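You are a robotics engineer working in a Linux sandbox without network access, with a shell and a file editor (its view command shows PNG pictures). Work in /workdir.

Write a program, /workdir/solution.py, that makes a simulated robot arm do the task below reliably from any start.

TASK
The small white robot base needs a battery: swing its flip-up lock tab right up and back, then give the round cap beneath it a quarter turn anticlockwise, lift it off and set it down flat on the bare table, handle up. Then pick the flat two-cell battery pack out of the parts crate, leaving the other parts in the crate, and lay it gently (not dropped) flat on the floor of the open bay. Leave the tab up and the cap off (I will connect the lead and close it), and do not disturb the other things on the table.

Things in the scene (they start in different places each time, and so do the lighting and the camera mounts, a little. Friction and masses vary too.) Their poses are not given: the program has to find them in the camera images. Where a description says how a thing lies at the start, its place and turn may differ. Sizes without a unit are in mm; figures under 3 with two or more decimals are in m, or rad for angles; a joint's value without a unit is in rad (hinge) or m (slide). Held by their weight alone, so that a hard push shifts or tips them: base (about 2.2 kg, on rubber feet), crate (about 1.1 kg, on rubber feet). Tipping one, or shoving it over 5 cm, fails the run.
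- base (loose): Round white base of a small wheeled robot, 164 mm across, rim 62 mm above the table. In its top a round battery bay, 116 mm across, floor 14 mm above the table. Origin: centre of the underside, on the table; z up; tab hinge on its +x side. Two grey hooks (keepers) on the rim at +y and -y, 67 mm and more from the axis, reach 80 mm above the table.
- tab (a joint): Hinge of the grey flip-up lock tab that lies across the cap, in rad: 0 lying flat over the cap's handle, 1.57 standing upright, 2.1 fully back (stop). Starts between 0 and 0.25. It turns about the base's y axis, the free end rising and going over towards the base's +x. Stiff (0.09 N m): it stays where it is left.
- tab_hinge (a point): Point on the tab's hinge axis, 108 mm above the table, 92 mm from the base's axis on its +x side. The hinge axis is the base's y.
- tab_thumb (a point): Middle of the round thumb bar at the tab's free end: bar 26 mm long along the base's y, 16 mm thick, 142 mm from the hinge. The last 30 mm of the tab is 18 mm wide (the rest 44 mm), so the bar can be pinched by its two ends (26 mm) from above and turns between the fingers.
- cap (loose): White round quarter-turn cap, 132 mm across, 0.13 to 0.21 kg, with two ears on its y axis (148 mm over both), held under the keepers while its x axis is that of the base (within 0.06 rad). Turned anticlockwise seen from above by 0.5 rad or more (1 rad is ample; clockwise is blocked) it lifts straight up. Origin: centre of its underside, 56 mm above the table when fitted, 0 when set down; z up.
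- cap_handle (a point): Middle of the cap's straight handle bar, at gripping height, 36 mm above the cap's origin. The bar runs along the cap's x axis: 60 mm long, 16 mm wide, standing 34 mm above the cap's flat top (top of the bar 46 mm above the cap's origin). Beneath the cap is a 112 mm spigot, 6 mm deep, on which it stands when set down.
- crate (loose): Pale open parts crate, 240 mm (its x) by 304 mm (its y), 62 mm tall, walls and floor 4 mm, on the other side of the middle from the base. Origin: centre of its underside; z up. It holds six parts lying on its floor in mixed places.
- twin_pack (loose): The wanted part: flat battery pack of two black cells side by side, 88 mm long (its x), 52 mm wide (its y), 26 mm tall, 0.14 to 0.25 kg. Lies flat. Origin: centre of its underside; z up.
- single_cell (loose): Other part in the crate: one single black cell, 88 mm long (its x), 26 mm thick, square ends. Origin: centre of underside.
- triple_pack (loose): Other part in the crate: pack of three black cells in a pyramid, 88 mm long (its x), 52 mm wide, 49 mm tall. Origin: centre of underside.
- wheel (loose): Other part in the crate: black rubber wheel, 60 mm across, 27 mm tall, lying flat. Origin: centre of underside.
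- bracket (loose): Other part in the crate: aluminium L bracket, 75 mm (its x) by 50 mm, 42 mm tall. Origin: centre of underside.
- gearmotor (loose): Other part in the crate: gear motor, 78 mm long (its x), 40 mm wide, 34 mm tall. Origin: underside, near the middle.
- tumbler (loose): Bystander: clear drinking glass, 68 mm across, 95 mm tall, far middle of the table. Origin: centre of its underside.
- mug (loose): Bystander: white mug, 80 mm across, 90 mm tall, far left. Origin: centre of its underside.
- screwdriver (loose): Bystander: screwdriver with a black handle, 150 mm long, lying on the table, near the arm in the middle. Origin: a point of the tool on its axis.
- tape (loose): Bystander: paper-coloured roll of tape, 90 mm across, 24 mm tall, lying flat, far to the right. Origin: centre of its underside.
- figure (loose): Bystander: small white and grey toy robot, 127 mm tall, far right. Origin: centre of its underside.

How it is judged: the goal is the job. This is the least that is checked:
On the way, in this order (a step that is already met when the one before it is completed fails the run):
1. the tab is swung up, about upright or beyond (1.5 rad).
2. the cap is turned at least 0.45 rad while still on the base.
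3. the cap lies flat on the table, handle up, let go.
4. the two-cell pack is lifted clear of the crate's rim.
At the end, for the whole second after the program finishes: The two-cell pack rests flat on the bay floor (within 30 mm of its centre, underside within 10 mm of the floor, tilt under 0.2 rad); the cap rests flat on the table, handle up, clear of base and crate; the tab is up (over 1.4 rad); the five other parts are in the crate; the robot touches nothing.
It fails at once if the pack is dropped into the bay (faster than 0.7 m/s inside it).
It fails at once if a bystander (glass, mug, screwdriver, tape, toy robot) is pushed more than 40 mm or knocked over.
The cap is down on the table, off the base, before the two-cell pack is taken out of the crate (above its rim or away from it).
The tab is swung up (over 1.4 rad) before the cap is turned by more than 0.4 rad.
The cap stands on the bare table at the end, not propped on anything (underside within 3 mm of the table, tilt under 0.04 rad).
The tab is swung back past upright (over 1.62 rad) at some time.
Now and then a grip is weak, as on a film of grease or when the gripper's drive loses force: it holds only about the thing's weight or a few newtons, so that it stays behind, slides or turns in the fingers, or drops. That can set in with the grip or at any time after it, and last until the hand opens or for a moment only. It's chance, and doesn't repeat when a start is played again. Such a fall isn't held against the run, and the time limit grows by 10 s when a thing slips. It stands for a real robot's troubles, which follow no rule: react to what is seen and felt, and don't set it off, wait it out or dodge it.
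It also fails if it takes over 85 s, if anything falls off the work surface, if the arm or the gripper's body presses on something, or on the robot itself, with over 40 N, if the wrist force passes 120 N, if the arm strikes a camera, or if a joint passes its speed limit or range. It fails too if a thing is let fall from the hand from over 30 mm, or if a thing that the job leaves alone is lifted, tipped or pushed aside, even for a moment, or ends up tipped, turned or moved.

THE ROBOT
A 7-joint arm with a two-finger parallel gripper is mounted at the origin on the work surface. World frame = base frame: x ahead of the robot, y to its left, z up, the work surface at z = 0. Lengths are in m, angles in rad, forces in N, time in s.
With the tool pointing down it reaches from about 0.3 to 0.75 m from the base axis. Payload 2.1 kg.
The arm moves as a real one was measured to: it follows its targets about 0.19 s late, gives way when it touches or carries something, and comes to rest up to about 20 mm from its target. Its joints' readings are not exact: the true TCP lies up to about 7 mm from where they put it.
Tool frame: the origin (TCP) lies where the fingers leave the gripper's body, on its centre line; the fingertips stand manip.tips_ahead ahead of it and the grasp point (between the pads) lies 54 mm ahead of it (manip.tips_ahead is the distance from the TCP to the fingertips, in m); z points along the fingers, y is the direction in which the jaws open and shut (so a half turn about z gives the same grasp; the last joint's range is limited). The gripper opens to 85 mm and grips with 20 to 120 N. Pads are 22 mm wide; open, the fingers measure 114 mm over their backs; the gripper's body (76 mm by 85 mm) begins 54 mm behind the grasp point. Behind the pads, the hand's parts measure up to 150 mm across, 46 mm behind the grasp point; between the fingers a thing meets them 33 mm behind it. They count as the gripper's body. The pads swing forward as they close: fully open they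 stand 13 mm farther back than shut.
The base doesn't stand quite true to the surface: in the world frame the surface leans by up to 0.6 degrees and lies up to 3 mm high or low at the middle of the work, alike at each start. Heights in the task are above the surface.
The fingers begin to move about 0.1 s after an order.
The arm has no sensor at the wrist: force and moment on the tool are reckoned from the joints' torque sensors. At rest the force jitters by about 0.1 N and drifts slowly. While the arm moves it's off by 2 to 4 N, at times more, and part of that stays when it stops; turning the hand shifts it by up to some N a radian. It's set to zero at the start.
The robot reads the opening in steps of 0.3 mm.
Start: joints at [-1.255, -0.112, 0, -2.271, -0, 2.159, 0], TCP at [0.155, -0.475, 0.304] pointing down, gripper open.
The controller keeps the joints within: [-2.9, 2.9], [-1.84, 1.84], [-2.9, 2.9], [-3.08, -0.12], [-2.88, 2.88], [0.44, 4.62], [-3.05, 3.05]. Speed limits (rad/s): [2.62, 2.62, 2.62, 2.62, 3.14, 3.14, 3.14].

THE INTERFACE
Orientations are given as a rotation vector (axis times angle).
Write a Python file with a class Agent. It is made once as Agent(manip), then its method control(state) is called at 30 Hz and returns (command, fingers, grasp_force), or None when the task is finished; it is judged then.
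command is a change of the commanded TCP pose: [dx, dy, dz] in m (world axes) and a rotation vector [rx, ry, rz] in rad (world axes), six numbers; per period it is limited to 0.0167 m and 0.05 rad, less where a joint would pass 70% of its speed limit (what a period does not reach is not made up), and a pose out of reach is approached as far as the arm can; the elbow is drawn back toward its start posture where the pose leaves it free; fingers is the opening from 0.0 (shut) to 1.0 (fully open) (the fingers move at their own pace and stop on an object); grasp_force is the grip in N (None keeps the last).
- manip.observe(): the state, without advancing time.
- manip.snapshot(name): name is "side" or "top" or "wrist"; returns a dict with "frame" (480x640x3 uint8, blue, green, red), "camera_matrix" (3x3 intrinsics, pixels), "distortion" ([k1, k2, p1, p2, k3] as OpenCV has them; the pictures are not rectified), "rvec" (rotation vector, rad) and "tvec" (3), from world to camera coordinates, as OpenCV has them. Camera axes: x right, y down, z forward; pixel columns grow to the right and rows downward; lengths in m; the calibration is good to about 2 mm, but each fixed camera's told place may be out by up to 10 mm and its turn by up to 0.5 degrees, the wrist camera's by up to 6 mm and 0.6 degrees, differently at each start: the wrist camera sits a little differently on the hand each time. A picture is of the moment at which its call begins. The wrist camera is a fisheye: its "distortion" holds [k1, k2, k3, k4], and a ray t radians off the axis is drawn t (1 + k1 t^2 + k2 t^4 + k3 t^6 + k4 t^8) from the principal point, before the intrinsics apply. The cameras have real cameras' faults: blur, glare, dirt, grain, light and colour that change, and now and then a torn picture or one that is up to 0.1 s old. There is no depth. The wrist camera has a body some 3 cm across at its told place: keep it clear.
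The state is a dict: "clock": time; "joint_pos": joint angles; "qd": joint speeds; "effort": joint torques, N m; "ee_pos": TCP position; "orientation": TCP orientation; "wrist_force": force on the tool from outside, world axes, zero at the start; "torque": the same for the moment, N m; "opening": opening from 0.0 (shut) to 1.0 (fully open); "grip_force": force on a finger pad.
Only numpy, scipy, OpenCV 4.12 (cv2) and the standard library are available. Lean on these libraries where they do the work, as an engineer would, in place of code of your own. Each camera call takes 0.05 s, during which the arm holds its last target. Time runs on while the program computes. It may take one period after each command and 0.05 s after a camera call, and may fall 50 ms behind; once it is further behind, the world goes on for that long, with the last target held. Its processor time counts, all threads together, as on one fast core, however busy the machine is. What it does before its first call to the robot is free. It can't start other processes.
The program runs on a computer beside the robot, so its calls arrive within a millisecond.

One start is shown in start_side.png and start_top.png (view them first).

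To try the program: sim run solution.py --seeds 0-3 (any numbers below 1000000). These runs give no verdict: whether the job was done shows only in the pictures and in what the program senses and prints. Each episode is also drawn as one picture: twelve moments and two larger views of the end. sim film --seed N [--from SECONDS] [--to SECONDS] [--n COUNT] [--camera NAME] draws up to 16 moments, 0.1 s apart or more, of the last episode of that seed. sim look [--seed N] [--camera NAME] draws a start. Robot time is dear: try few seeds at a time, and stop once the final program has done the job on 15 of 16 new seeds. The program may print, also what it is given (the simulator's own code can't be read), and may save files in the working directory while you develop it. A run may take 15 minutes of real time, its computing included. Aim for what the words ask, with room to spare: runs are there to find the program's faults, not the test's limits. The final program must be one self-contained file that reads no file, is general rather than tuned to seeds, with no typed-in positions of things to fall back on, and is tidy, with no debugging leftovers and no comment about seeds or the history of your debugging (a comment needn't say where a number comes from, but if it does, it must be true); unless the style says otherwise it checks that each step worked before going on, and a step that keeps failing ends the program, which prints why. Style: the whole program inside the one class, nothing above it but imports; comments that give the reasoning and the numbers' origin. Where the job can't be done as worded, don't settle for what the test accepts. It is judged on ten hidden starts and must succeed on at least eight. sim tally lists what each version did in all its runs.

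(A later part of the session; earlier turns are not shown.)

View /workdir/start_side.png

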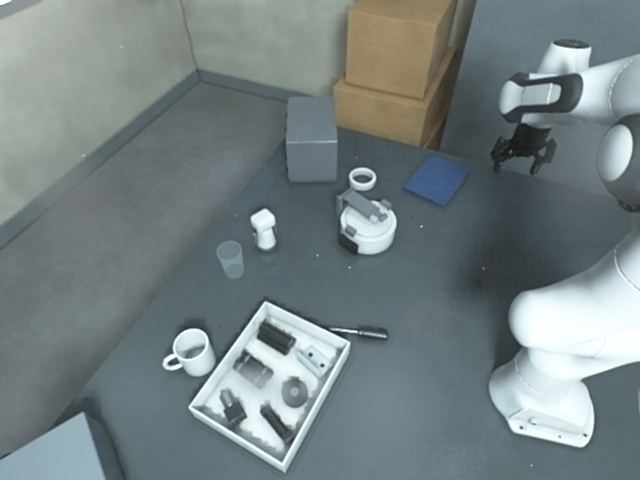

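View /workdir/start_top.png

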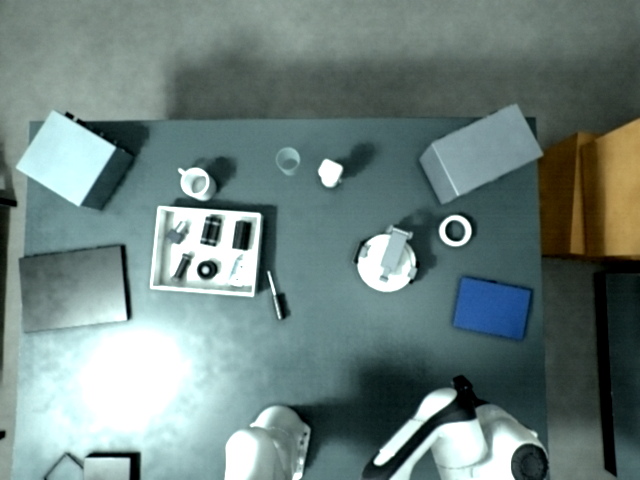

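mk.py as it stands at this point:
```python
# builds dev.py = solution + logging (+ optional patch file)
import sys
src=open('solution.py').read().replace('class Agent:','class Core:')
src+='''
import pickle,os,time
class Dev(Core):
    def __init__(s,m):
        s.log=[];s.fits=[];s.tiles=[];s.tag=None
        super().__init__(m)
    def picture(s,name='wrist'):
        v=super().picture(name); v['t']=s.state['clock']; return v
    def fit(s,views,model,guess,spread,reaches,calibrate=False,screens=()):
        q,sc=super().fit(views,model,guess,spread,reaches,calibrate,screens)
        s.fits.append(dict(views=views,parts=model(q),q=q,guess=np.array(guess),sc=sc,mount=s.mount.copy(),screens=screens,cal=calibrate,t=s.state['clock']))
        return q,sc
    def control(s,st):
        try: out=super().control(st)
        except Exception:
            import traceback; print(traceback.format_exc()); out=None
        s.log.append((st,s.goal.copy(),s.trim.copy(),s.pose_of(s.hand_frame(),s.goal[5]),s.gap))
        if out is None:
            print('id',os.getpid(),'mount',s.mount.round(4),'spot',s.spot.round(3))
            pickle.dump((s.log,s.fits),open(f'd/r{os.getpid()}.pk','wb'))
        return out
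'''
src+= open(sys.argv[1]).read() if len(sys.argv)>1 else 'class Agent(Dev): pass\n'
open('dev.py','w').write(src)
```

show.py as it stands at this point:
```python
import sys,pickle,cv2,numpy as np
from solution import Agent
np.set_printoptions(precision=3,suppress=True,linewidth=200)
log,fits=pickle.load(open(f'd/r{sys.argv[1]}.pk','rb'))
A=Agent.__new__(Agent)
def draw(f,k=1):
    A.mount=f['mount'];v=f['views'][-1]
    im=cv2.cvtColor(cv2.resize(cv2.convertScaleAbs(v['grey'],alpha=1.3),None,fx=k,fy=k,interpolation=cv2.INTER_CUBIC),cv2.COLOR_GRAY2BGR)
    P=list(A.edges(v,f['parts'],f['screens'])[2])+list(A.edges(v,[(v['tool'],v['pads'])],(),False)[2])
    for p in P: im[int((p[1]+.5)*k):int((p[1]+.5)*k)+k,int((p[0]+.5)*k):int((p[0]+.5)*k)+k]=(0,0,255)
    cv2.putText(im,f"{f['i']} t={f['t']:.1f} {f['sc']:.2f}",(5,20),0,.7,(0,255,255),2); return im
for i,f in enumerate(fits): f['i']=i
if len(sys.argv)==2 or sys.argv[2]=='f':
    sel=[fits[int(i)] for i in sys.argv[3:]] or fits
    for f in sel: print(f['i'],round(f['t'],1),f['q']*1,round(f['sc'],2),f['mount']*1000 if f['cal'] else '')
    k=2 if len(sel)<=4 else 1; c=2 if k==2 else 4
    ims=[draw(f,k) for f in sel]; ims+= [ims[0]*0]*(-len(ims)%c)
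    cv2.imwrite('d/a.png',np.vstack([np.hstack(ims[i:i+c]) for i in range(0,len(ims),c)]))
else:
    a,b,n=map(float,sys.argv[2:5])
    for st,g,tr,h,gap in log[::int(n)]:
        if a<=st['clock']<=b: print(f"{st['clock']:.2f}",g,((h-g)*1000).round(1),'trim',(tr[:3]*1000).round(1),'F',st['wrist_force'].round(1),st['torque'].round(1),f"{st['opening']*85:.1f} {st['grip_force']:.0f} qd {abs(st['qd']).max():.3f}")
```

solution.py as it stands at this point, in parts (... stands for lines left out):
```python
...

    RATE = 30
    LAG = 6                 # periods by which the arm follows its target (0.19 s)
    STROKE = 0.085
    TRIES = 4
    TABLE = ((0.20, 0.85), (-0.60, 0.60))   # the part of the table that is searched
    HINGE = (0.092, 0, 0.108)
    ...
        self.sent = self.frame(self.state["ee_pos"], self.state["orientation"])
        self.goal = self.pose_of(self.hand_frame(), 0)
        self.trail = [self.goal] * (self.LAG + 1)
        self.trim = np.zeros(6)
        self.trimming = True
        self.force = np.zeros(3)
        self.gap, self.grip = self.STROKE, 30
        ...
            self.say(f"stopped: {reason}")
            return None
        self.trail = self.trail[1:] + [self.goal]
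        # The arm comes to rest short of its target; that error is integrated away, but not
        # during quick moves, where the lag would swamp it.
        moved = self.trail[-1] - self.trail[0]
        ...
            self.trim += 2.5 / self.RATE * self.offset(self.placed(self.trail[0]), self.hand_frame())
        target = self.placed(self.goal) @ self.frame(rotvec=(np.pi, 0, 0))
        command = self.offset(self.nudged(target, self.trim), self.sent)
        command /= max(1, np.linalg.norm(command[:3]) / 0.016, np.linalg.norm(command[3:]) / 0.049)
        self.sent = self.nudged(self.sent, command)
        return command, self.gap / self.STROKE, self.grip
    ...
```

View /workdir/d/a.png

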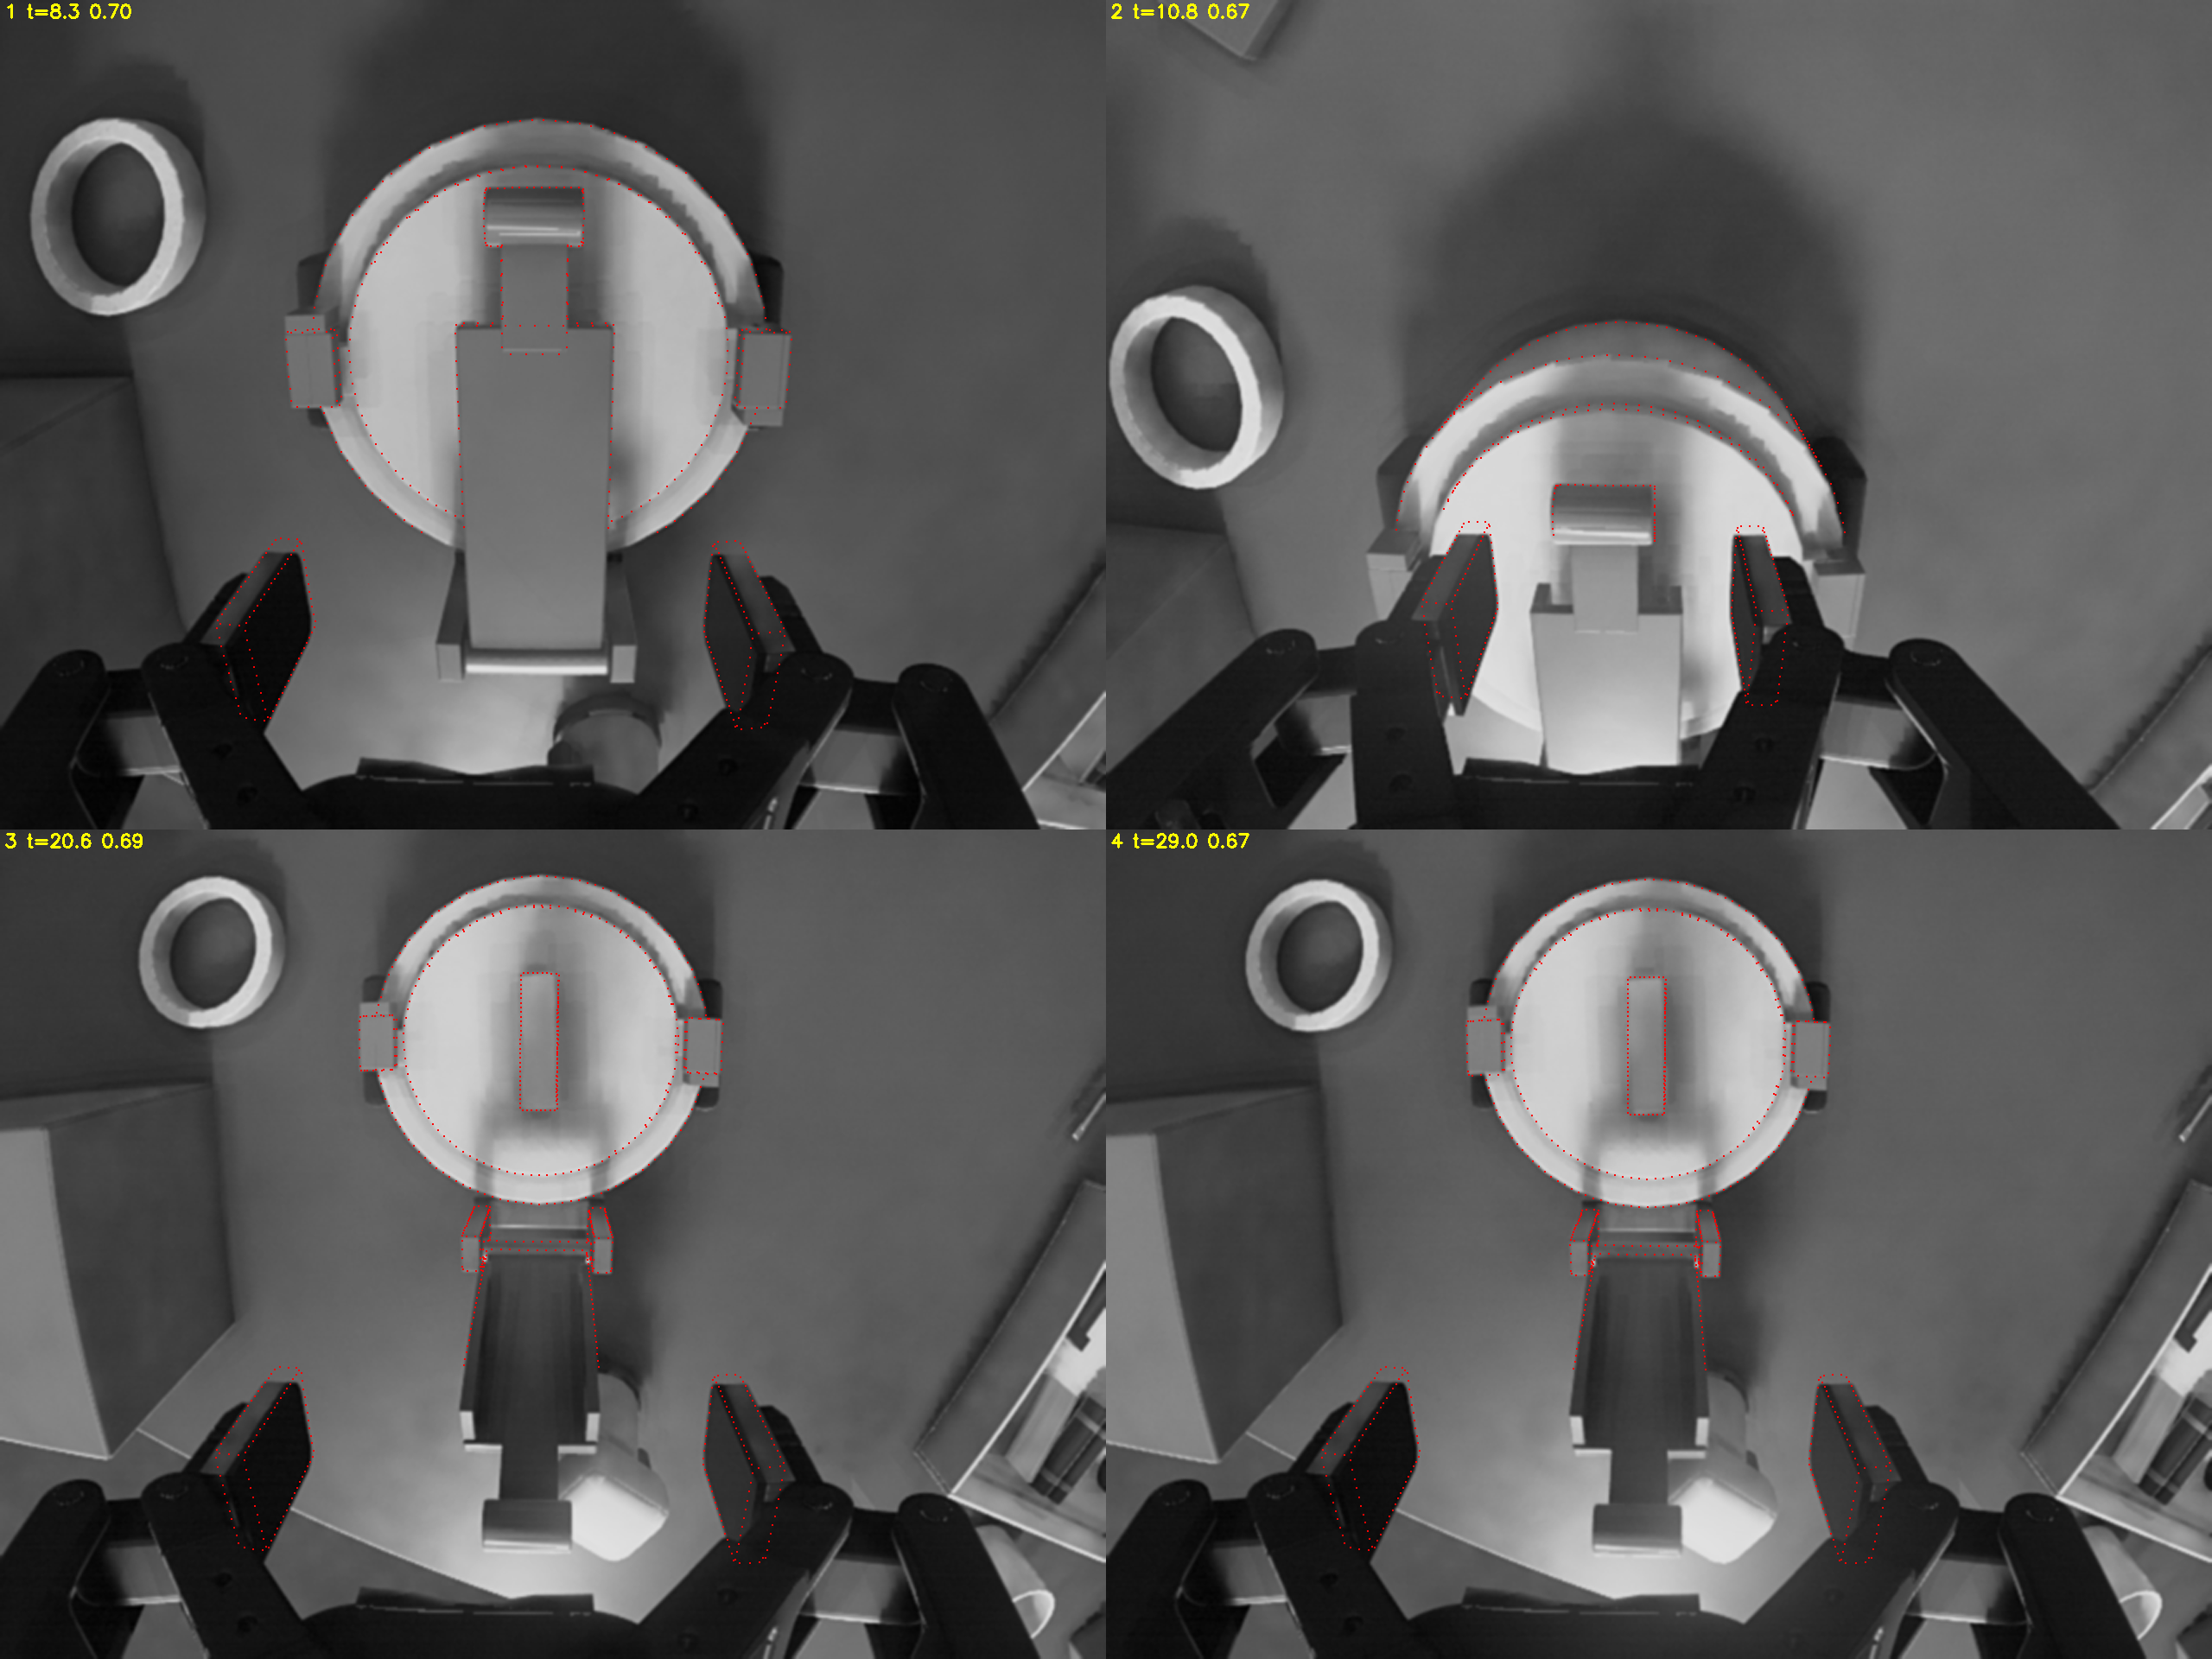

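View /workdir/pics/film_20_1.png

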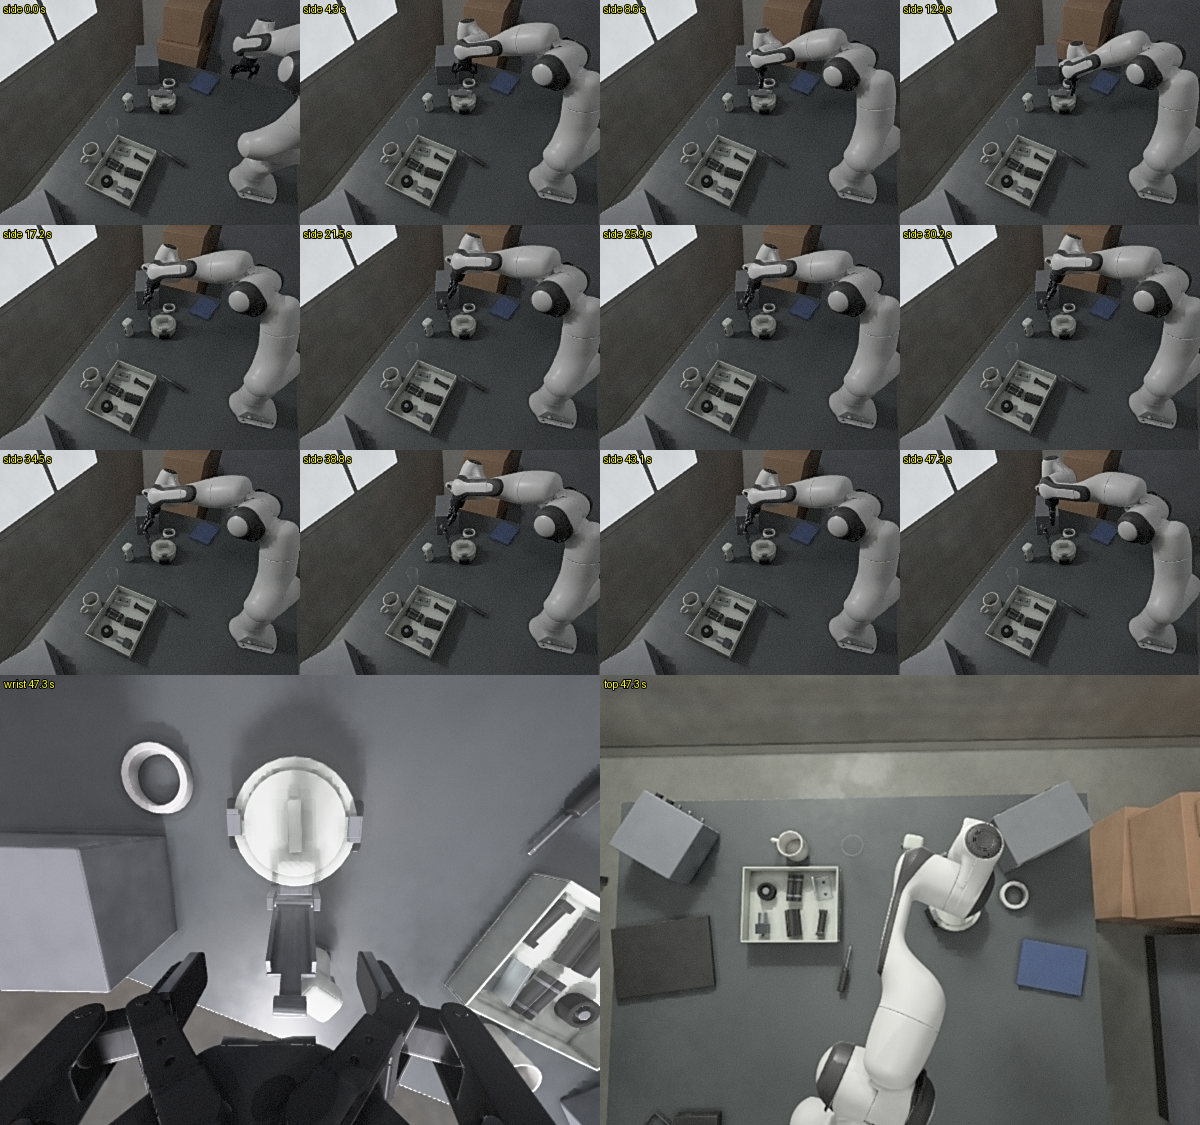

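```bash
cd /workdir; python3 - <<'E'
s=open('solution.py').read()
old=s[s.index("        # The arm comes to rest short"):s.index("        command /= max(1")]
new='''        # Joint friction leaves the arm up to 10 mm off its target, so a PI loop trims the target.
        # The integral rests during quick moves, where the lag would swamp it.
        if self.trimming:
            error = self.offset(self.placed(self.trail[0]), self.hand_frame())
            moved = self.trail[-1] - self.trail[0]
            if np.linalg.norm(moved[:3]) < 0.025 and np.linalg.norm(moved[3:]) < 0.05:
                self.integral += self.KI / self.RATE * error.clip(-self.CLIP, self.CLIP)
            self.trim = self.integral + self.KP * error.clip(-0.015, 0.015)
        target = self.placed(self.goal) @ self.frame(rotvec=(np.pi, 0, 0))
        command = self.offset(self.nudged(target, self.trim), self.sent)
'''
s=s.replace(old,new).replace("        self.trim = np.zeros(6)\n","        self.trim, self.integral = np.zeros(6), np.zeros(6)\n").replace("    STROKE = 0.085\n","    KP, KI, CLIP = 1.0, 5.0, 0.004\n    STROKE = 0.085\n")
open('solution.py','w').write(s)
E
cat > p_tune.py <<'E'
class Agent(Dev):
    def run(s):
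        s.survey()
        yield from s.locate_base()
        vs=list(s.views)
        for yaw,d,g in ((1.3,.24,0),(1.3,.33,.085),(-.3,.33,.052),(-1.7,.22,.085)):
            s.gap=g
            vs.append((yield from s.look_at(s.base[:3]+(0,0,.07),yaw,d)))
        s.fit(vs,s.closed_base,np.r_[s.base,s.tab_angle],s.STANDING+[.1],(8,5,3))
        s.gap=.052
        for s.KP,s.KI,s.CLIP in ((.8,4,.004),(1.5,6,.004),(2.5,6,.003),(1.5,12,.002)):
            yield from s.glide(np.array([.57,.05,.27,0,0,.3]))
            yield from s.wait(.4)
            s.say(f'{s.KP} {s.KI}')
            yield from s.glide(np.array([.5,0,.25,0,0,0]))
            yield from s.wait(1.3)
            yield from s.glide(np.array([.5,0,.20,0,0,0]),.06)
            yield from s.wait(1.3)
E
python3 mk.py p_tune.py; sim run dev.py --seeds 3 | tee out; id=$(grep -o 'id [0-9]*' out | cut -c4-); python3 show.py $id 19 50 4 | cut -c1-135
```

```text
seed 3: ran (38.93 s, 0.73 s of it while the program computed)
  peaks (forces smoothed over 0.04 s; joint_speed as a share of its limit): {'wrist_N': 7.22, 'joint_speed': 0.54}
  printed:
      8.2 s  base at [ 0.534 -0.328  0.003  0.002  0.007  0.058  0.045], fit 0.69
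     20.0 s  0.8 4
     24.6 s  1.5 6
     29.2 s  2.5 6
     33.8 s  1.5 12
    id 10445 mount [ 0.0012 -0.001  -0.0007 -0.0126 -0.0021  0.0026] spot [ 0.352 -0.254]
seed 3 drawn, picture: /workdir/pics/film_21_3.png
1 run
19.00 [ 0.563 -0.023  0.262  0.     0.    -0.055] [  -0.4  -46.7   -6.7   10.2   -3.8 -285.8] trim [-2.   0.9  2.8] F [-1.5 -1.4 -1.3] 
19.13 [0.565 0.004 0.265 0.    0.    0.075] [   0.   -40.6   -6.9   10.4   -8.  -256.8] trim [-1.9  0.6  3.4] F [-1.2 -0.1 -1.1] [ 0.  
19.27 [0.568 0.025 0.267 0.    0.    0.18 ] [  -0.7  -33.4   -7.5   10.7  -10.7 -219.4] trim [-0.8  0.7  4.6] F [-1.4 -1.3 -0.6] [-0.1 
19.40 [0.569 0.041 0.269 0.    0.    0.255] [  -1.9  -24.4   -7.6   10.3  -12.5 -173.5] trim [0.9 0.5 5.5] F [-1.4 -1.  -1.6] [-0.   0.
19.53 [0.57  0.049 0.27  0.    0.    0.295] [  -2.1  -13.7   -5.2    9.4  -12.2 -119. ] trim [1.9 0.3 4.5] F [-1.9 -1.3 -0.9] [-0.1  0.
19.67 [0.57 0.05 0.27 0.   0.   0.3 ] [ -1.1  -2.6  -1.5   8.9 -13.8 -61.5] trim [ 2.2 -0.5  3.2] F [-0.3  0.7 -0.5] [0.  0.1 0. ] 52.1
19.80 [0.57 0.05 0.27 0.   0.   0.3 ] [ -0.9   2.5  -0.1   8.3 -14.1 -32.2] trim [ 2.7 -2.3  2.6] F [-1.7  0.3 -2. ] [0.  0.3 0. ] 52.1
19.93 [0.57 0.05 0.27 0.   0.   0.3 ] [ -1.2   1.8  -0.3   6.5 -11.8 -22.4] trim [ 3.7 -3.   2.9] F [-1.3  0.9 -0.6] [0.  0.2 0. ] 52.1
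20.07 [0.564 0.046 0.268 0.    0.    0.274] [  5.1   3.    1.3   4.8 -10.9   7.3] trim [ 4.1 -0.4  3.2] F [-2.1 -0.7 -1.9] [-0.1  0.3 -
20.20 [0.53  0.022 0.259 0.    0.    0.13 ] [ 38.9  25.4  10.9   3.3  -9.8 151.1] trim [4.  0.9 3.2] F [-1.9 -0.8 -0.8] [-0.   0.2 -0.1
20.33 [0.502 0.001 0.25  0.    0.    0.007] [ 60.   36.3  13.   -2.1   5.7 217.6] trim [-6.8 -3.5  3.3] F [-0.5  0.7  0.8] [ 0.1  0.  -
20.47 [0.5  0.   0.25 0.   0.   0.  ] [ 36.3  14.1   0.7  -6.3  26.5 103. ] trim [-8.7 -5.5  5.2] F [-1.  -1.  -2.3] [-0.   0.2 -0. ] 5
20.60 [0.5  0.   0.25 0.   0.   0.  ] [ 9.8 -6.4 -4.6 -4.9 23.8 31.1] trim [-6.7  3.9  8.6] F [-2.4 -2.7 -2.4] [-0.2  0.3 -0. ] 52.1 0 
20.73 [0.5  0.   0.25 0.   0.   0.  ] [-3.2 -9.   0.6 -4.7 15.8  6.3] trim [3.5 8.2 5.4] F [-3.5 -2.  -0.9] [-0.1  0.3 -0.1] 52.1 0 qd 
20.87 [0.5  0.   0.25 0.   0.   0.  ] [-2.9 -0.9  6.6 -6.2  1.8  1.1] trim [ 5.3  3.3 -1.3] F [-0.3  0.7  0.2] [0.1 0.1 0. ] 52.1 0 qd 
21.00 [0.5  0.   0.25 0.   0.   0.  ] [-1.9  3.5  4.8 -5.5 -0.3  6. ] trim [ 5.6 -1.6 -2. ] F [-0.9  0.3 -1.2] [ 0.1  0.2 -0. ] 52.1 0 
21.13 [0.5  0.   0.25 0.   0.   0.  ] [-1.8  1.   0.3 -4.2  5.3  0.6] trim [ 6.5 -0.8  0.5] F [-1.7 -0.4 -1.1] [-0.   0.2 -0. ] 52.1 0 
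21.27 [0.5  0.   0.25 0.   0.   0.  ] [-1.2 -2.7 -2.  -3.2  5.5 -6.9] trim [6.7 2.9 3.1] F [-2.  -1.4 -1.4] [-0.1  0.2 -0.1] 52.1 0 qd 
21.40 [0.5  0.   0.25 0.   0.   0.  ] [-0.4 -2.5 -1.4 -2.4  3.2 -7.4] trim [6.5 4.3 3.6] F [-0.2 -1.9 -1.2] [-0.1  0.1 -0.1] 52.1 0 qd 
21.53 [0.5  0.   0.25 0.   0.   0.  ] [ 0.5  0.2 -0.5 -1.3  0.9 -3.3] trim [5.7 2.6 3.2] F [-0.8 -0.7 -1.2] [-0.   0.1 -0. ] 52.1 0 qd 
21.67 [0.5  0.   0.25 0.   0.   0.  ] [ 0.7  1.7 -0.3 -0.8  0.5 -0.8] trim [5.2 0.7 3.3] F [-1.5 -0.5 -1.4] [-0.   0.2 -0. ] 52.1 0 qd 
21.80 [0.5   0.    0.247 0.    0.    0.   ] [ 0.7  0.3  3.1 -0.7  0.5 -3.7] trim [4.8 1.3 3.4] F [-0.7 -0.2 -0.7] [ 0.   0.1 -0. ] 52.1
21.93 [0.5   0.    0.238 0.    0.    0.   ] [ 0.7 -1.4 11.8 -0.5  0.5 -7.1] trim [4.5 3.2 2.7] F [-1.2 -0.8 -0.9] [-0.   0.2 -0. ] 52.1
22.07 [0.5   0.    0.226 0.    0.    0.   ] [ 1.2 -0.6 22.1 -0.2 -1.  -5.5] trim [ 3.6  3.1 -3.2] F [-1.2 -0.5 -1.3] [-0.   0.2 -0. ] 5
22.20 [0.5   0.    0.215 0.    0.    0.   ] [ 1.6  1.4 25.3  1.  -5.3 -1.7] trim [ 2.4  1.1 -6.8] F [-1.4  0.2  1. ] [ 0.   0.1 -0. ] 5
22.33 [0.5   0.    0.205 0.    0.    0.   ] [ 0.1  1.6 18.1  3.1 -1.7 -1.8] trim [ 3.2  0.  -4.8] F [-1.7  0.3  0.5] [ 0.   0.1 -0. ] 5
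22.47 [0.5 0.  0.2 0.  0.  0. ] [-0.7  0.1  7.   5.3  4.9 -5.5] trim [ 4.1  0.9 -0.4] F [-1.7 -1.2 -2.1] [-0.1  0.2 -0.1] 52.1 0 qd 0.2
22.60 [0.5 0.  0.2 0.  0.  0. ] [ 0.6 -0.5 -1.1  6.6  5.2 -7.1] trim [3.1 1.7 1.9] F [-1.2 -1.3 -1.9] [-0.1  0.2 -0.1] 52.1 0 qd 0.095
22.73 [0.5 0.  0.2 0.  0.  0. ] [ 1.3  0.7 -2.1  6.7  3.1 -4.6] trim [1.9 0.5 2.4] F [-0.9 -0.6 -0.7] [-0.   0.1 -0. ] 52.1 0 qd 0.036
22.87 [0.5 0.  0.2 0.  0.  0. ] [ 1.4  1.9 -2.1  6.6  2.5 -2.2] trim [ 1.1 -1.2  3.4] F [-0.8  0.4 -1.7] [0.  0.2 0. ] 52.1 0 qd 0.026
23.00 [0.5 0.  0.2 0.  0.  0. ] [ 1.4  1.1 -2.   6.3  2.4 -3.7] trim [ 0.3 -1.4  4.5] F [-0.3 -0.4 -1.5] [-0.   0.1 -0. ] 52.1 0 qd 0.0
23.13 [0.5 0.  0.2 0.  0.  0. ] [ 1.5 -0.5 -1.6  4.9  1.5 -5.3] trim [-0.5 -0.2  5.1] F [-1.3  0.  -1.4] [ 0.   0.2 -0. ] 52.1 0 qd 0.0
23.27 [0.5 0.  0.2 0.  0.  0. ] [ 1.8 -0.5 -0.6  3.5 -0.5 -3.7] trim [-1.7  0.2  4.9] F [-0.5  0.1 -1.3] [0.  0.2 0. ] 52.1 0 qd 0.024
23.40 [0.5 0.  0.2 0.  0.  0. ] [ 2.   0.8  0.2  2.8 -2.1 -0.4] trim [-2.9 -1.   4.2] F [-0.9 -1.3 -2.2] [-0.1  0.2 -0.1] 52.1 0 qd 0.0
23.53 [0.5 0.  0.2 0.  0.  0. ] [ 1.5  1.1  0.1  2.  -1.6  1.2] trim [-3.4 -1.8  4.2] F [-1.3 -0.3 -2.5] [ 0.   0.2 -0. ] 52.1 0 qd 0.0
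23.67 [0.5 0.  0.2 0.  0.  0. ] [ 0.6 -0.1 -0.5  1.1  0.1 -0.1] trim [-3.1 -1.1  4.8] F [-0.6  0.1 -1.7] [0.  0.2 0. ] 52.1 0 qd 0.025
23.80 [0.5 0.  0.2 0.  0.  0. ] [ 0.3 -0.9 -0.6  0.6  0.4 -1.3] trim [-3.1 -0.   5.2] F [-1.8  0.  -1. ] [ 0.   0.2 -0. ] 52.1 0 qd 0.0
23.93 [0.518 0.013 0.218 0.    0.    0.078] [-17.7 -13.1 -18.2   0.5  -0.7 -77.5] trim [-3.7 -0.1  5. ] F [-1.3 -0.1 -0.9] [ 0.   0.2 -
24.07 [0.552 0.037 0.252 0.    0.    0.222] [ -48.5  -33.   -48.2   -1.4   -8.9 -192.8] trim [-0.3 -0.8  7.2] F [-2.2 -1.4 -3.3] [-0.1 
24.20 [0.57 0.05 0.27 0.   0.   0.3 ] [ -50.2  -32.1  -44.4   -1.2  -16.1 -176.1] trim [19.5 10.3 19.1] F [-3.3 -1.4 -3.2] [-0.1  0.4 -
24.33 [0.57 0.05 0.27 0.   0.   0.3 ] [-19.3  -7.9  -1.6   1.4 -14.8 -56.4] trim [19.7  7.5 -0.7] F [-1.1  0.7 -0.4] [0.  0.2 0. ] 52.1
24.47 [0.57 0.05 0.27 0.   0.   0.3 ] [  6.2  11.   22.7   3.7 -31.1  -2. ] trim [-10.3 -17.5 -21.1] F [0.9 0.9 3.3] [ 0.1  0.1 -0. ] 5
24.60 [0.57 0.05 0.27 0.   0.   0.3 ] [ 3.7  4.9  0.9 -4.5 -0.5 11. ] trim [ -9.7 -11.6  -2.4] F [ 0.  -0.2 -1.1] [ 0.   0.1 -0. ] 52.1
24.73 [0.549 0.035 0.264 0.    0.    0.21 ] [ 14.    3.4 -15.2  -8.1  25.7  81.6] trim [ 6.9 14.  23. ] F [-3.  -3.2 -6. ] [-0.2  0.4 -
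24.87 [0.513 0.009 0.254 0.    0.    0.055] [ 52.3  29.5   6.7  -5.9   4.1 221.6] trim [-5.5  7.  12.3] F [-0.3 -1.1 -0.8] [-0.1  0.1 -
25.00 [0.5  0.   0.25 0.   0.   0.  ] [ 52.3  36.7  22.5  -5.9  -8.7 186.8] trim [-26.2 -26.  -20.3] F [0.7 2.1 1.9] [ 0.2 -0.   0. ] 5
25.13 [0.5  0.   0.25 0.   0.   0.  ] [ 17.5  10.9   9.1 -10.3   7.2  85.7] trim [-27.8 -19.7 -14.1] F [-1.6  1.7 -0.5] [ 0.2  0.3 -0. 
25.27 [0.5  0.   0.25 0.   0.   0.  ] [-12.2 -23.3 -16.   -7.9   8.5  16.3] trim [13.7 19.5 23.3] F [-4.1 -4.8 -4. ] [-0.4  0.4 -0. ] 5
25.40 [0.5  0.   0.25 0.   0.   0.  ] [-13.  -18.5 -13.2  -2.9  -4.4  -0.6] trim [18.1 22.7 23.8] F [-3.6 -3.5 -2.8] [-0.2  0.4 -0.1] 5
25.53 [0.5  0.   0.25 0.   0.   0.  ] [  6.5   9.   12.   -3.8 -34.3  15.5] trim [-11.5 -13.  -14.7] F [0.3 1.7 0.9] [0.2 0.1 0. ] 52.1
25.67 [0.5  0.   0.25 0.   0.   0.  ] [  5.   14.4  13.   -4.  -20.9  16.2] trim [-12.4 -24.3 -19.4] F [-0.2  2.2  1.6] [ 0.2  0.1 -0. 
25.80 [0.5  0.   0.25 0.   0.   0.  ] [-10.3 -10.6  -9.2  -2.8  13.5 -14.3] trim [12.6 13.4 14.3] F [-1.9 -2.7 -2.8] [-0.2  0.2 -0. ] 5
25.93 [0.5  0.   0.25 0.   0.   0.  ] [ -7.8 -17.5 -11.1  -1.7  10.9 -11.9] trim [12.  23.2 20.4] F [-1.8 -3.5 -4.5] [-0.3  0.3 -0. ] 5
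26.07 [0.5  0.   0.25 0.   0.   0.  ] [  9.4   5.5   7.3   1.6 -31.2  22.9] trim [-14.9  -6.5  -7.6] F [ 1.5  0.3 -0. ] [ 0.1 -0.  -0. 
26.20 [0.5  0.   0.25 0.   0.   0.  ] [  5.7  14.7   6.9   2.4 -21.   19.1] trim [-12.5 -23.6 -10. ] F [-0.7  3.  -0.2] [0.3 0.2 0. ] 5
26.33 [0.5   0.    0.249 0.    0.    0.   ] [ -9.1  -6.2  -8.    3.1  15.7 -14.5] trim [11.3  7.1 15. ] F [-2.4 -1.2 -2.9] [-0.1  0.3 -
26.47 [0.5   0.    0.243 0.    0.    0.   ] [ -6.4 -15.8   1.3   3.4   8.4 -17.4] trim [10.4 23.4 13.8] F [-2.2 -3.5 -2. ] [-0.3  0.3 -
26.60 [0.5   0.    0.232 0.    0.    0.   ] [  5.5   4.5  24.    2.3 -20.4  17. ] trim [ -8.4  -4.8 -11.6] F [ 0.6 -0.2  1.3] [ 0.  0. 
26.73 [0.5   0.    0.221 0.    0.    0.   ] [ 0.1 15.7 27.8  2.1 -5.1 18.3] trim [ -2.5 -23.7 -15.5] F [-0.8  1.9 -0.2] [ 0.2  0.2 -0. 
26.87 [0.5  0.   0.21 0.   0.   0.  ] [ -7.6  -3.8  13.7   2.1   8.9 -14.9] trim [11.9  3.2  3.9] F [-2.5 -1.6 -1.8] [-0.1  0.3 -0. ] 5
27.00 [0.5   0.    0.202 0.    0.    0.   ] [ -3.  -15.6   6.    1.3   0.3 -19.5] trim [ 7.9 23.2 12.5] F [-1.5 -3.4 -2.9] [-0.3  0.2 -
27.13 [0.5 0.  0.2 0.  0.  0. ] [ 2.6  3.   7.5  2.1 -3.8 12.6] trim [-0.9 -2.1 -0.1] F [-0.5 -2.3 -1.8] [-0.1  0.1 -0.1] 52.1 0 qd 0.1
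27.27 [0.5 0.  0.2 0.  0.  0. ] [ 1.6 16.2  6.9  2.5 -2.2 18.5] trim [ -1.5 -23.3  -9.8] F [-2.1  1.2 -0.3] [ 0.2  0.2 -0.1] 52.1 0 qd 
27.40 [0.5 0.  0.2 0.  0.  0. ] [ -2.4  -1.9  -0.1  -1.6   5.2 -11.9] trim [ 5.3 -0.1 -1.6] F [-1.3 -1.1 -1.7] [-0.1  0.2 -0.1] 52.1 0 
27.53 [0.5 0.  0.2 0.  0.  0. ] [ -2.  -16.   -5.2  -3.7   2.2 -20.5] trim [ 6.8 22.8  8.7] F [-2.4 -2.7 -2.4] [-0.2  0.3 -0. ] 52.1 0 
27.67 [0.5 0.  0.2 0.  0.  0. ] [ 1.2  0.4 -2.8 -2.6 -4.5 11.4] trim [2.4 2.  8.1] F [-1.2 -1.6 -1.8] [-0.1  0.2 -0.1] 52.1 0 qd 0.187
27.80 [0.5 0.  0.2 0.  0.  0. ] [  4.2  15.2   0.9  -1.5 -13.3  23.6] trim [ -5.  -23.1   2.7] F [-2.6  1.8 -1.6] [ 0.2  0.3 -0.1] 52.1
27.93 [0.5 0.  0.2 0.  0.  0. ] [ 3.3 -0.6  0.6 -3.  -9.2 -5.3] trim [-6.7 -1.9  2.4] F [-0.8 -0.5 -0.8] [ 0.   0.2 -0. ] 52.1 0 qd 0.1
28.07 [0.5 0.  0.2 0.  0.  0. ] [  0.6 -16.7  -1.6  -3.9  -2.9 -20.1] trim [-3.8 22.9  6.3] F [-2.3 -3.7 -1.8] [-0.3  0.3 -0. ] 52.1 0 
28.20 [0.5 0.  0.2 0.  0.  0. ] [ 0.2 -1.4 -2.  -1.6 -1.8  9.7] trim [-3.3  5.2  8.6] F [-1.9 -1.8 -1.7] [-0.1  0.3 -0.1] 52.1 0 qd 0.1
28.33 [0.5 0.  0.2 0.  0.  0. ] [ 0.4 15.4 -0.5  1.5 -4.9 24.8] trim [ -3.8 -22.6   7.2] F [-0.8  2.4 -1.3] [ 0.3  0.2 -0. ] 52.1 0 qd 
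28.47 [0.505 0.004 0.205 0.    0.    0.022] [ -4.4  -2.4  -4.1   0.4  -7.1 -25.6] trim [-5.9 -5.8  3.3] F [-2.3  0.3 -1.2] [ 0.1  0.3 -
28.60 [0.535 0.025 0.235 0.    0.    0.15 ] [ -36.   -41.8  -34.4   -0.3    0.8 -165.9] trim [-1.5 35.5  4.3] F [-1.5 -4.5 -2.5] [-0.3 
28.73 [0.565 0.046 0.265 0.    0.    0.278] [ -59.6  -41.9  -55.9    0.9    2.5 -221.3] trim [28.3 19.5 28.9] F [-2.2 -3.7 -5. ] [-0.3 
28.87 [0.57 0.05 0.27 0.   0.   0.3 ] [ -40.1    0.5  -29.8    4.8  -11.7 -131.3] trim [ 33.5 -35.7  34.9] F [-3.3  2.6 -3.2] [ 0.2  0.
29.00 [0.57 0.05 0.27 0.   0.   0.3 ] [ -6.8  15.7  15.1   6.4  -9.4 -29.4] trim [ 15.4 -41.9 -31.9] F [-0.7  5.   2.2] [0.4 0.1 0. ] 5
29.13 [0.57 0.05 0.27 0.   0.   0.3 ] [ 18.  -17.1  28.4  -0.   -8.    9.1] trim [-41.1  33.3 -34.3] F [ 1.4 -0.5  3.9] [-0.1 -0.1  0. 
29.27 [0.564 0.046 0.268 0.    0.    0.274] [ 15.1 -30.1  -8.6  -1.8  25.8  26. ] trim [-28.5  35.7  28.3] F [ 0.2 -6.4 -1.3] [-0.5  0.
29.40 [0.53  0.022 0.259 0.    0.    0.13 ] [ 27.4  27.7 -25.4   0.6  34.9 168.1] trim [24.8  0.  39.9] F [-2.4  0.4 -6.9] [ 0.   0.2 -
29.53 [0.502 0.001 0.25  0.    0.    0.007] [ 53.2  74.8   9.2   2.7  -2.8 242.5] trim [-20.7 -39.3  13.1] F [-0.5  5.1 -1.4] [ 0.5  0.
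29.67 [0.5  0.   0.25 0.   0.   0.  ] [ 53.8  39.4  39.2  -1.4 -34.  157.2] trim [-43.5 -39.3 -35.1] F [2.2 1.9 3.3] [ 0.2 -0.1  0. ] 5
29.80 [0.5  0.   0.25 0.   0.   0.  ] [ 25.6 -17.6  29.   -4.9  -3.5  52.9] trim [-45.9  35.7 -37.5] F [ 0.4 -3.2  2.4] [-0.3  0.1 -0. 
29.93 [0.5  0.   0.25 0.   0.   0.  ] [-14.1 -35.8 -12.6   7.9  40.1  -7. ] trim [26.7 38.1 31.3] F [-2.  -5.9 -2.9] [-0.5  0.3  0. ] 5
30.07 [0.5  0.   0.25 0.   0.   0.  ] [-26.3   0.7 -34.8   6.2  29.3 -17.7] trim [31.5  0.4 39.7] F [-4.2 -1.1 -5.6] [-0.   0.4 -0.1] 5
30.20 [0.5  0.   0.25 0.   0.   0.  ] [ -3.6  34.6  -8.2   1.2 -13.4  22.9] trim [  5.4 -37.7  25.1] F [-2.   5.1 -2.5] [ 0.5  0.3 -0. 
30.33 [0.5  0.   0.25 0.   0.   0.  ] [ 17.8  14.9  26.5  -1.3 -25.1   1.4] trim [-43.5 -39.9 -35.1] F [1.6 2.5 2.1] [0.2 0.  0. ] 52.1
30.47 [0.5  0.   0.25 0.   0.   0.  ] [  6.8 -29.8  18.1   0.1   8.3 -35.3] trim [-25.3  36.1 -37.5] F [ 1.  -5.6  1.2] [-0.4  0.  -0.1
30.60 [0.5  0.   0.25 0.   0.   0.  ] [-19.1 -30.5 -18.9   2.1  39.4 -17.1] trim [31.  38.5 38.2] F [-3.2 -4.3 -4.2] [-0.3  0.4  0. ] 5
30.73 [0.5  0.   0.25 0.   0.   0.  ] [-16.6  11.8 -26.5  -2.5  16.9  28.4] trim [ 33.4 -28.1  40.6] F [-2.7  1.4 -6. ] [ 0.2  0.4 -0. 
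30.87 [0.5  0.   0.25 0.   0.   0.  ] [ 10.2  33.2   7.   -0.8 -27.   22.2] trim [-29.5 -38.5 -13.4] F [ 0.2  4.9 -0.8] [ 0.5  0.1 -0. 
31.00 [0.5   0.    0.247 0.    0.    0.   ] [ 18.4  -0.4  31.9  -1.6 -19.1 -20.1] trim [-44.   -1.8 -35.6] F [ 1.8 -0.2  3.1] [-0.  0. 
31.13 [0.5   0.    0.238 0.    0.    0.   ] [ -5.3 -35.9  16.1   1.8  23.9 -28.7] trim [  5.7  37.2 -12.8] F [-0.3 -6.7  0.2] [-0.6  0.
31.27 [0.5   0.    0.226 0.    0.    0.   ] [-23.3 -17.1  -6.5   0.   29.7   6.1] trim [32.3 39.6 39.4] F [-4.6 -2.5 -5.4] [-0.2  0.4 -
31.40 [0.5   0.    0.215 0.    0.    0.   ] [-7.  24.   9.8 -1.8 -1.9 27.8] trim [ 14.7 -36.6  23.7] F [-2.8  4.3 -3.6] [0.4 0.3 0. ] 5
31.53 [0.5   0.    0.205 0.    0.    0.   ] [ 18.7  25.1  45.6   0.3 -39.8   1.4] trim [-42.3 -39.  -35.5] F [1.4 4.1 2.6] [ 0.4 -0.   
31.67 [0.5 0.  0.2 0.  0.  0. ] [ 12.1 -14.6  41.3  -2.  -14.9 -31. ] trim [-37.4  35.  -37.9] F [ 1.2 -1.6  1.9] [-0.1  0.  -0. ] 52.1
31.80 [0.5 0.  0.2 0.  0.  0. ] [-17.1 -32.9  -1.4  -0.1  30.7 -18.5] trim [31.4 38.4  6.9] F [-3.  -6.  -3.2] [-0.5  0.4 -0. ] 52.1 0 
31.93 [0.5 0.  0.2 0.  0.  0. ] [-21.9  -1.4 -29.5  -0.9  23.9  23.7] trim [33.8  6.4 38.3] F [-2.7 -1.  -6. ] [-0.   0.3 -0.1] 52.1 0 
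32.07 [0.5 0.  0.2 0.  0.  0. ] [  4.   30.4 -12.9   1.9 -10.   24.4] trim [-12.5 -36.9  35.6] F [-1.8  4.4 -3. ] [ 0.4  0.3 -0. ] 52.1
32.20 [0.5 0.  0.2 0.  0.  0. ] [ 23.1  12.8  19.1  -0.4 -22.2  -8.9] trim [-42.4 -33.7 -35.5] F [2.5 2.4 1.3] [ 0.2 -0.1  0. ] 52.1 0 
32.33 [0.5 0.  0.2 0.  0.  0. ] [  4.  -28.6  19.5  -2.1   6.3 -33.3] trim [-17.3  37.1 -37.9] F [-0.4 -5.7  1.1] [-0.4  0.1 -0.1] 52.1
32.47 [0.5 0.  0.2 0.  0.  0. ] [-23.1 -27.6 -12.1  -0.3  29.2  -9.3] trim [32.6 39.5 30. ] F [-4.6 -4.9 -2.7] [-0.4  0.5 -0.1] 52.1 0 
32.60 [0.5 0.  0.2 0.  0.  0. ] [-16.4  12.4 -24.6  -0.    8.6  32.3] trim [ 35.  -28.8  39.5] F [-3.7 -0.4 -5. ] [ 0.   0.5 -0.1] 52.1
32.73 [0.5 0.  0.2 0.  0.  0. ] [ 12.3  31.8   1.3   2.6 -23.5  20.4] trim [-33.4 -37.7   0.2] F [-1.3  5.5 -1.1] [ 0.5  0.2 -0. ] 52.1
32.87 [0.5 0.  0.2 0.  0.  0. ] [ 19.7  -1.   24.5  -1.5  -8.2 -21.6] trim [-42.6   0.7 -36.3] F [ 1.4 -0.2  1.6] [ 0.  0. -0.] 52.1 0 
33.00 [0.5 0.  0.2 0.  0.  0. ] [ -5.2 -35.    7.5  -0.8  22.1 -28.4] trim [  6.7  38.1 -20. ] F [-1.6 -6.2  0.5] [-0.5  0.2 -0. ] 52.1
33.13 [0.518 0.013 0.218 0.    0.    0.078] [-41.8 -28.5 -41.8  -0.8  17.5 -70. ] trim [18.7 25.5 23.4] F [-4.1 -2.5 -5.3] [-0.2  0.4 -
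33.27 [0.552 0.037 0.252 0.    0.    0.222] [ -60.8  -15.2  -70.3    0.9   -1.5 -171.5] trim [ 17.4 -19.5  23.4] F [-3.9  1.9 -4.3] [ 0
33.40 [0.57 0.05 0.27 0.   0.   0.3 ] [ -44.5  -16.   -44.     2.1  -13.2 -188.7] trim [ 10.4 -10.5  14.4] F [-1.8  0.8 -2.5] [ 0.1  0.
33.53 [0.57 0.05 0.27 0.   0.   0.3 ] [-11.8 -18.8   9.3   2.   -8.5 -67.4] trim [  7.7  27.1 -22.4] F [ 1.4 -2.9  2.8] [-0.3  0.  -0. 
33.67 [0.57 0.05 0.27 0.   0.   0.3 ] [  2.3  -3.8  17.8   5.3 -16.4 -16.6] trim [ -5.9  13.5 -26.4] F [-0.1 -1.6  0.8] [-0.2  0.1 -0. 
33.80 [0.57 0.05 0.27 0.   0.   0.3 ] [ -3.2  19.4 -10.5   5.   26.   24.1] trim [  3.3 -17.9  11.8] F [-0.9  3.  -1.3] [ 0.3  0.2 -0. 
33.93 [0.549 0.035 0.264 0.    0.    0.21 ] [ 18.9  24.9 -15.6   1.6  28.1  99.7] trim [  3.2 -11.8  20.2] F [-2.   0.  -4.6] [ 0.   0.
34.07 [0.513 0.009 0.254 0.    0.    0.055] [ 60.2  24.   11.4  -0.6  -1.8 203.4] trim [-13.6  21.7   2.6] F [ 2.3 -0.4 -0.2] [-0.  -0.
34.20 [0.5  0.   0.25 0.   0.   0.  ] [ 51.3  21.5  20.4  -2.7   2.8 169.2] trim [-22.5   3.2 -20. ] F [ 0.3 -1.9  1.2] [-0.1  0.1 -0. 
34.33 [0.5  0.   0.25 0.   0.   0.  ] [11.1 18.5 -1.  -4.1 21.  62.4] trim [-15.8 -21.1  -0.2] F [-1.4  2.3 -0.9] [ 0.2  0.2 -0. ] 52.1
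34.47 [0.5  0.   0.25 0.   0.   0.  ] [-12.7  -2.9 -18.1  -2.5  17.8  11.5] trim [19.   4.1 23.2] F [-3.8 -0.9 -5.8] [-0.   0.4 -0. ] 5
34.60 [0.5  0.   0.25 0.   0.   0.  ] [ -3.1 -17.   -2.1  -2.3 -12.9 -17. ] trim [ 7.9 25.5  7. ] F [-1.5 -3.5 -2.3] [-0.3  0.3 -0. ] 5
34.73 [0.5  0.   0.25 0.   0.   0.  ] [  9.6   1.4  16.   -0.2 -25.7  14.2] trim [-14.3   2.7 -21.8] F [ 0.4 -0.3  1.3] [-0.   0.1 -0. 
34.87 [0.5  0.   0.25 0.   0.   0.  ] [-1.2 17.3  2.6  1.5  5.7 21.2] trim [ -0.1 -20.9  -6.4] F [-2.1  1.9 -1.7] [ 0.2  0.3 -0.1] 52.1
35.00 [0.5  0.   0.25 0.   0.   0.  ] [-10.    0.6 -14.3   2.3  28.5  -9.8] trim [16.4 -1.9 22.1] F [-3.  -0.7 -3.6] [-0.   0.4 -0. ] 5
35.13 [0.5  0.   0.25 0.   0.   0.  ] [  1.9 -15.1  -3.5   2.6  -1.6 -21.3] trim [ 0.1 24.7  9.1] F [-1.1 -3.4 -0.7] [-0.3  0.1 -0. ] 5
35.27 [0.5  0.   0.25 0.   0.   0.  ] [ 11.4  -0.1   9.5   2.2 -24.8   7.2] trim [-17.4   4.7 -13.3] F [-1.5 -1.7  0.6] [-0.1  0.1 -0.1
35.40 [0.5  0.   0.25 0.   0.   0.  ] [-0.1 17.4 -0.8  1.5  4.6 20.7] trim [ -2.4 -21.1   0. ] F [-0.2  3.4 -1.3] [ 0.3  0.1 -0. ] 52.1
35.53 [0.5   0.    0.249 0.    0.    0.   ] [-9.2  2.6 -9.6 -1.2 27.2 -6.9] trim [14.4 -5.7 17.9] F [-1.6  0.5 -2.7] [ 0.   0.3 -0. ] 5
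35.67 [0.5   0.    0.243 0.    0.    0.   ] [  0.8 -14.8   7.1  -1.7   1.2 -22.4] trim [ 1.5 23.5  4.9] F [-0.2 -3.5 -1.3] [-0.3  0.2 -
35.80 [0.5   0.    0.232 0.    0.    0.   ] [  7.1  -2.7  24.   -2.3 -14.1   4.5] trim [-11.2   8.6 -13.4] F [-0.3 -0.8  0.3] [-0.   0.
35.93 [0.5   0.    0.221 0.    0.    0.   ] [-3.6 15.3 21.4 -3.2 13.2 24.5] trim [  4.2 -21.1  -7.8] F [-2.4  1.6 -0.5] [ 0.2  0.3 -0.1
36.07 [0.5  0.   0.21 0.   0.   0.  ] [-6.7  3.7 12.7 -2.4  9.1 -0.3] trim [12.  -7.4  6.1] F [-2.6 -1.1 -2.8] [-0.   0.3 -0.1] 52.1 0 
36.20 [0.5   0.    0.202 0.    0.    0.   ] [ -0.4 -15.2  11.   -2.9  -1.7 -20.3] trim [ 5.1 23.9  5.5] F [-1.4 -4.2 -1.7] [-0.3  0.2 -
36.33 [0.5 0.  0.2 0.  0.  0. ] [ 1.5 -4.9  9.4 -0.7  3.9  1.8] trim [ 0.4 11.9 -5.6] F [-1.1 -1.1 -1.6] [-0.1  0.2 -0. ] 52.1 0 qd 0.1
36.47 [0.5 0.  0.2 0.  0.  0. ] [ 0.7 15.1  4.3  4.2  5.7 25.3] trim [  0.  -20.8  -8.6] F [-1.3  2.4 -1.7] [ 0.3  0.2 -0. ] 52.1 0 qd 
36.60 [0.5 0.  0.2 0.  0.  0. ] [-0.7  5.7 -3.9  3.6  0.6  2. ] trim [  2.2 -10.1   4. ] F [-1.5  0.4 -1.5] [ 0.1  0.2 -0. ] 52.1 0 qd 
36.73 [0.5 0.  0.2 0.  0.  0. ] [ -1.4 -14.   -6.    2.6   3.1 -25.6] trim [ 5.6 21.9 10.4] F [-1.5 -4.5 -2.4] [-0.3  0.3 -0.1] 52.1 0 
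36.87 [0.5 0.  0.2 0.  0.  0. ] [ 2.5 -5.5 -1.5  3.2 -7.5 -4.7] trim [-1.3 12.4  6.6] F [-2.2 -1.8 -1.7] [-0.1  0.3 -0. ] 52.1 0 qd 0.1
37.00 [0.5 0.  0.2 0.  0.  0. ] [  4.2  15.4   1.8   4.7 -13.8  21.6] trim [ -7.  -20.9  -0. ] F [-0.5  1.7 -1.5] [ 0.2  0.2 -0.1] 52.1
37.13 [0.5 0.  0.2 0.  0.  0. ] [ 1.7  7.7 -0.1  1.9 -5.6  3.3] trim [ -6.3 -13.2   1.4] F [-0.1  0.3 -0.7] [ 0.1  0.1 -0. ] 52.1 0 qd 
37.27 [0.5 0.  0.2 0.  0.  0. ] [ -1.3 -13.8  -2.7  -4.2   1.  -25.7] trim [-1.2 20.9  8. ] F [-1.1 -3.8 -1.2] [-0.3  0.2 -0. ] 52.1 0 
37.40 [0.5 0.  0.2 0.  0.  0. ] [-1.1 -7.8 -2.2 -3.7 -0.1 -6.6] trim [ 0.6 15.  10.4] F [-0.8 -2.6 -2.2] [-0.2  0.2 -0. ] 52.1 0 qd 0.1
37.53 [0.5 0.  0.2 0.  0.  0. ] [ 0.1 13.3  0.4 -2.5 -5.8 25.5] trim [ -0.5 -18.2   7.5] F [-1.2  2.6 -0.9] [ 0.3  0.2 -0. ] 52.1 0 qd
```

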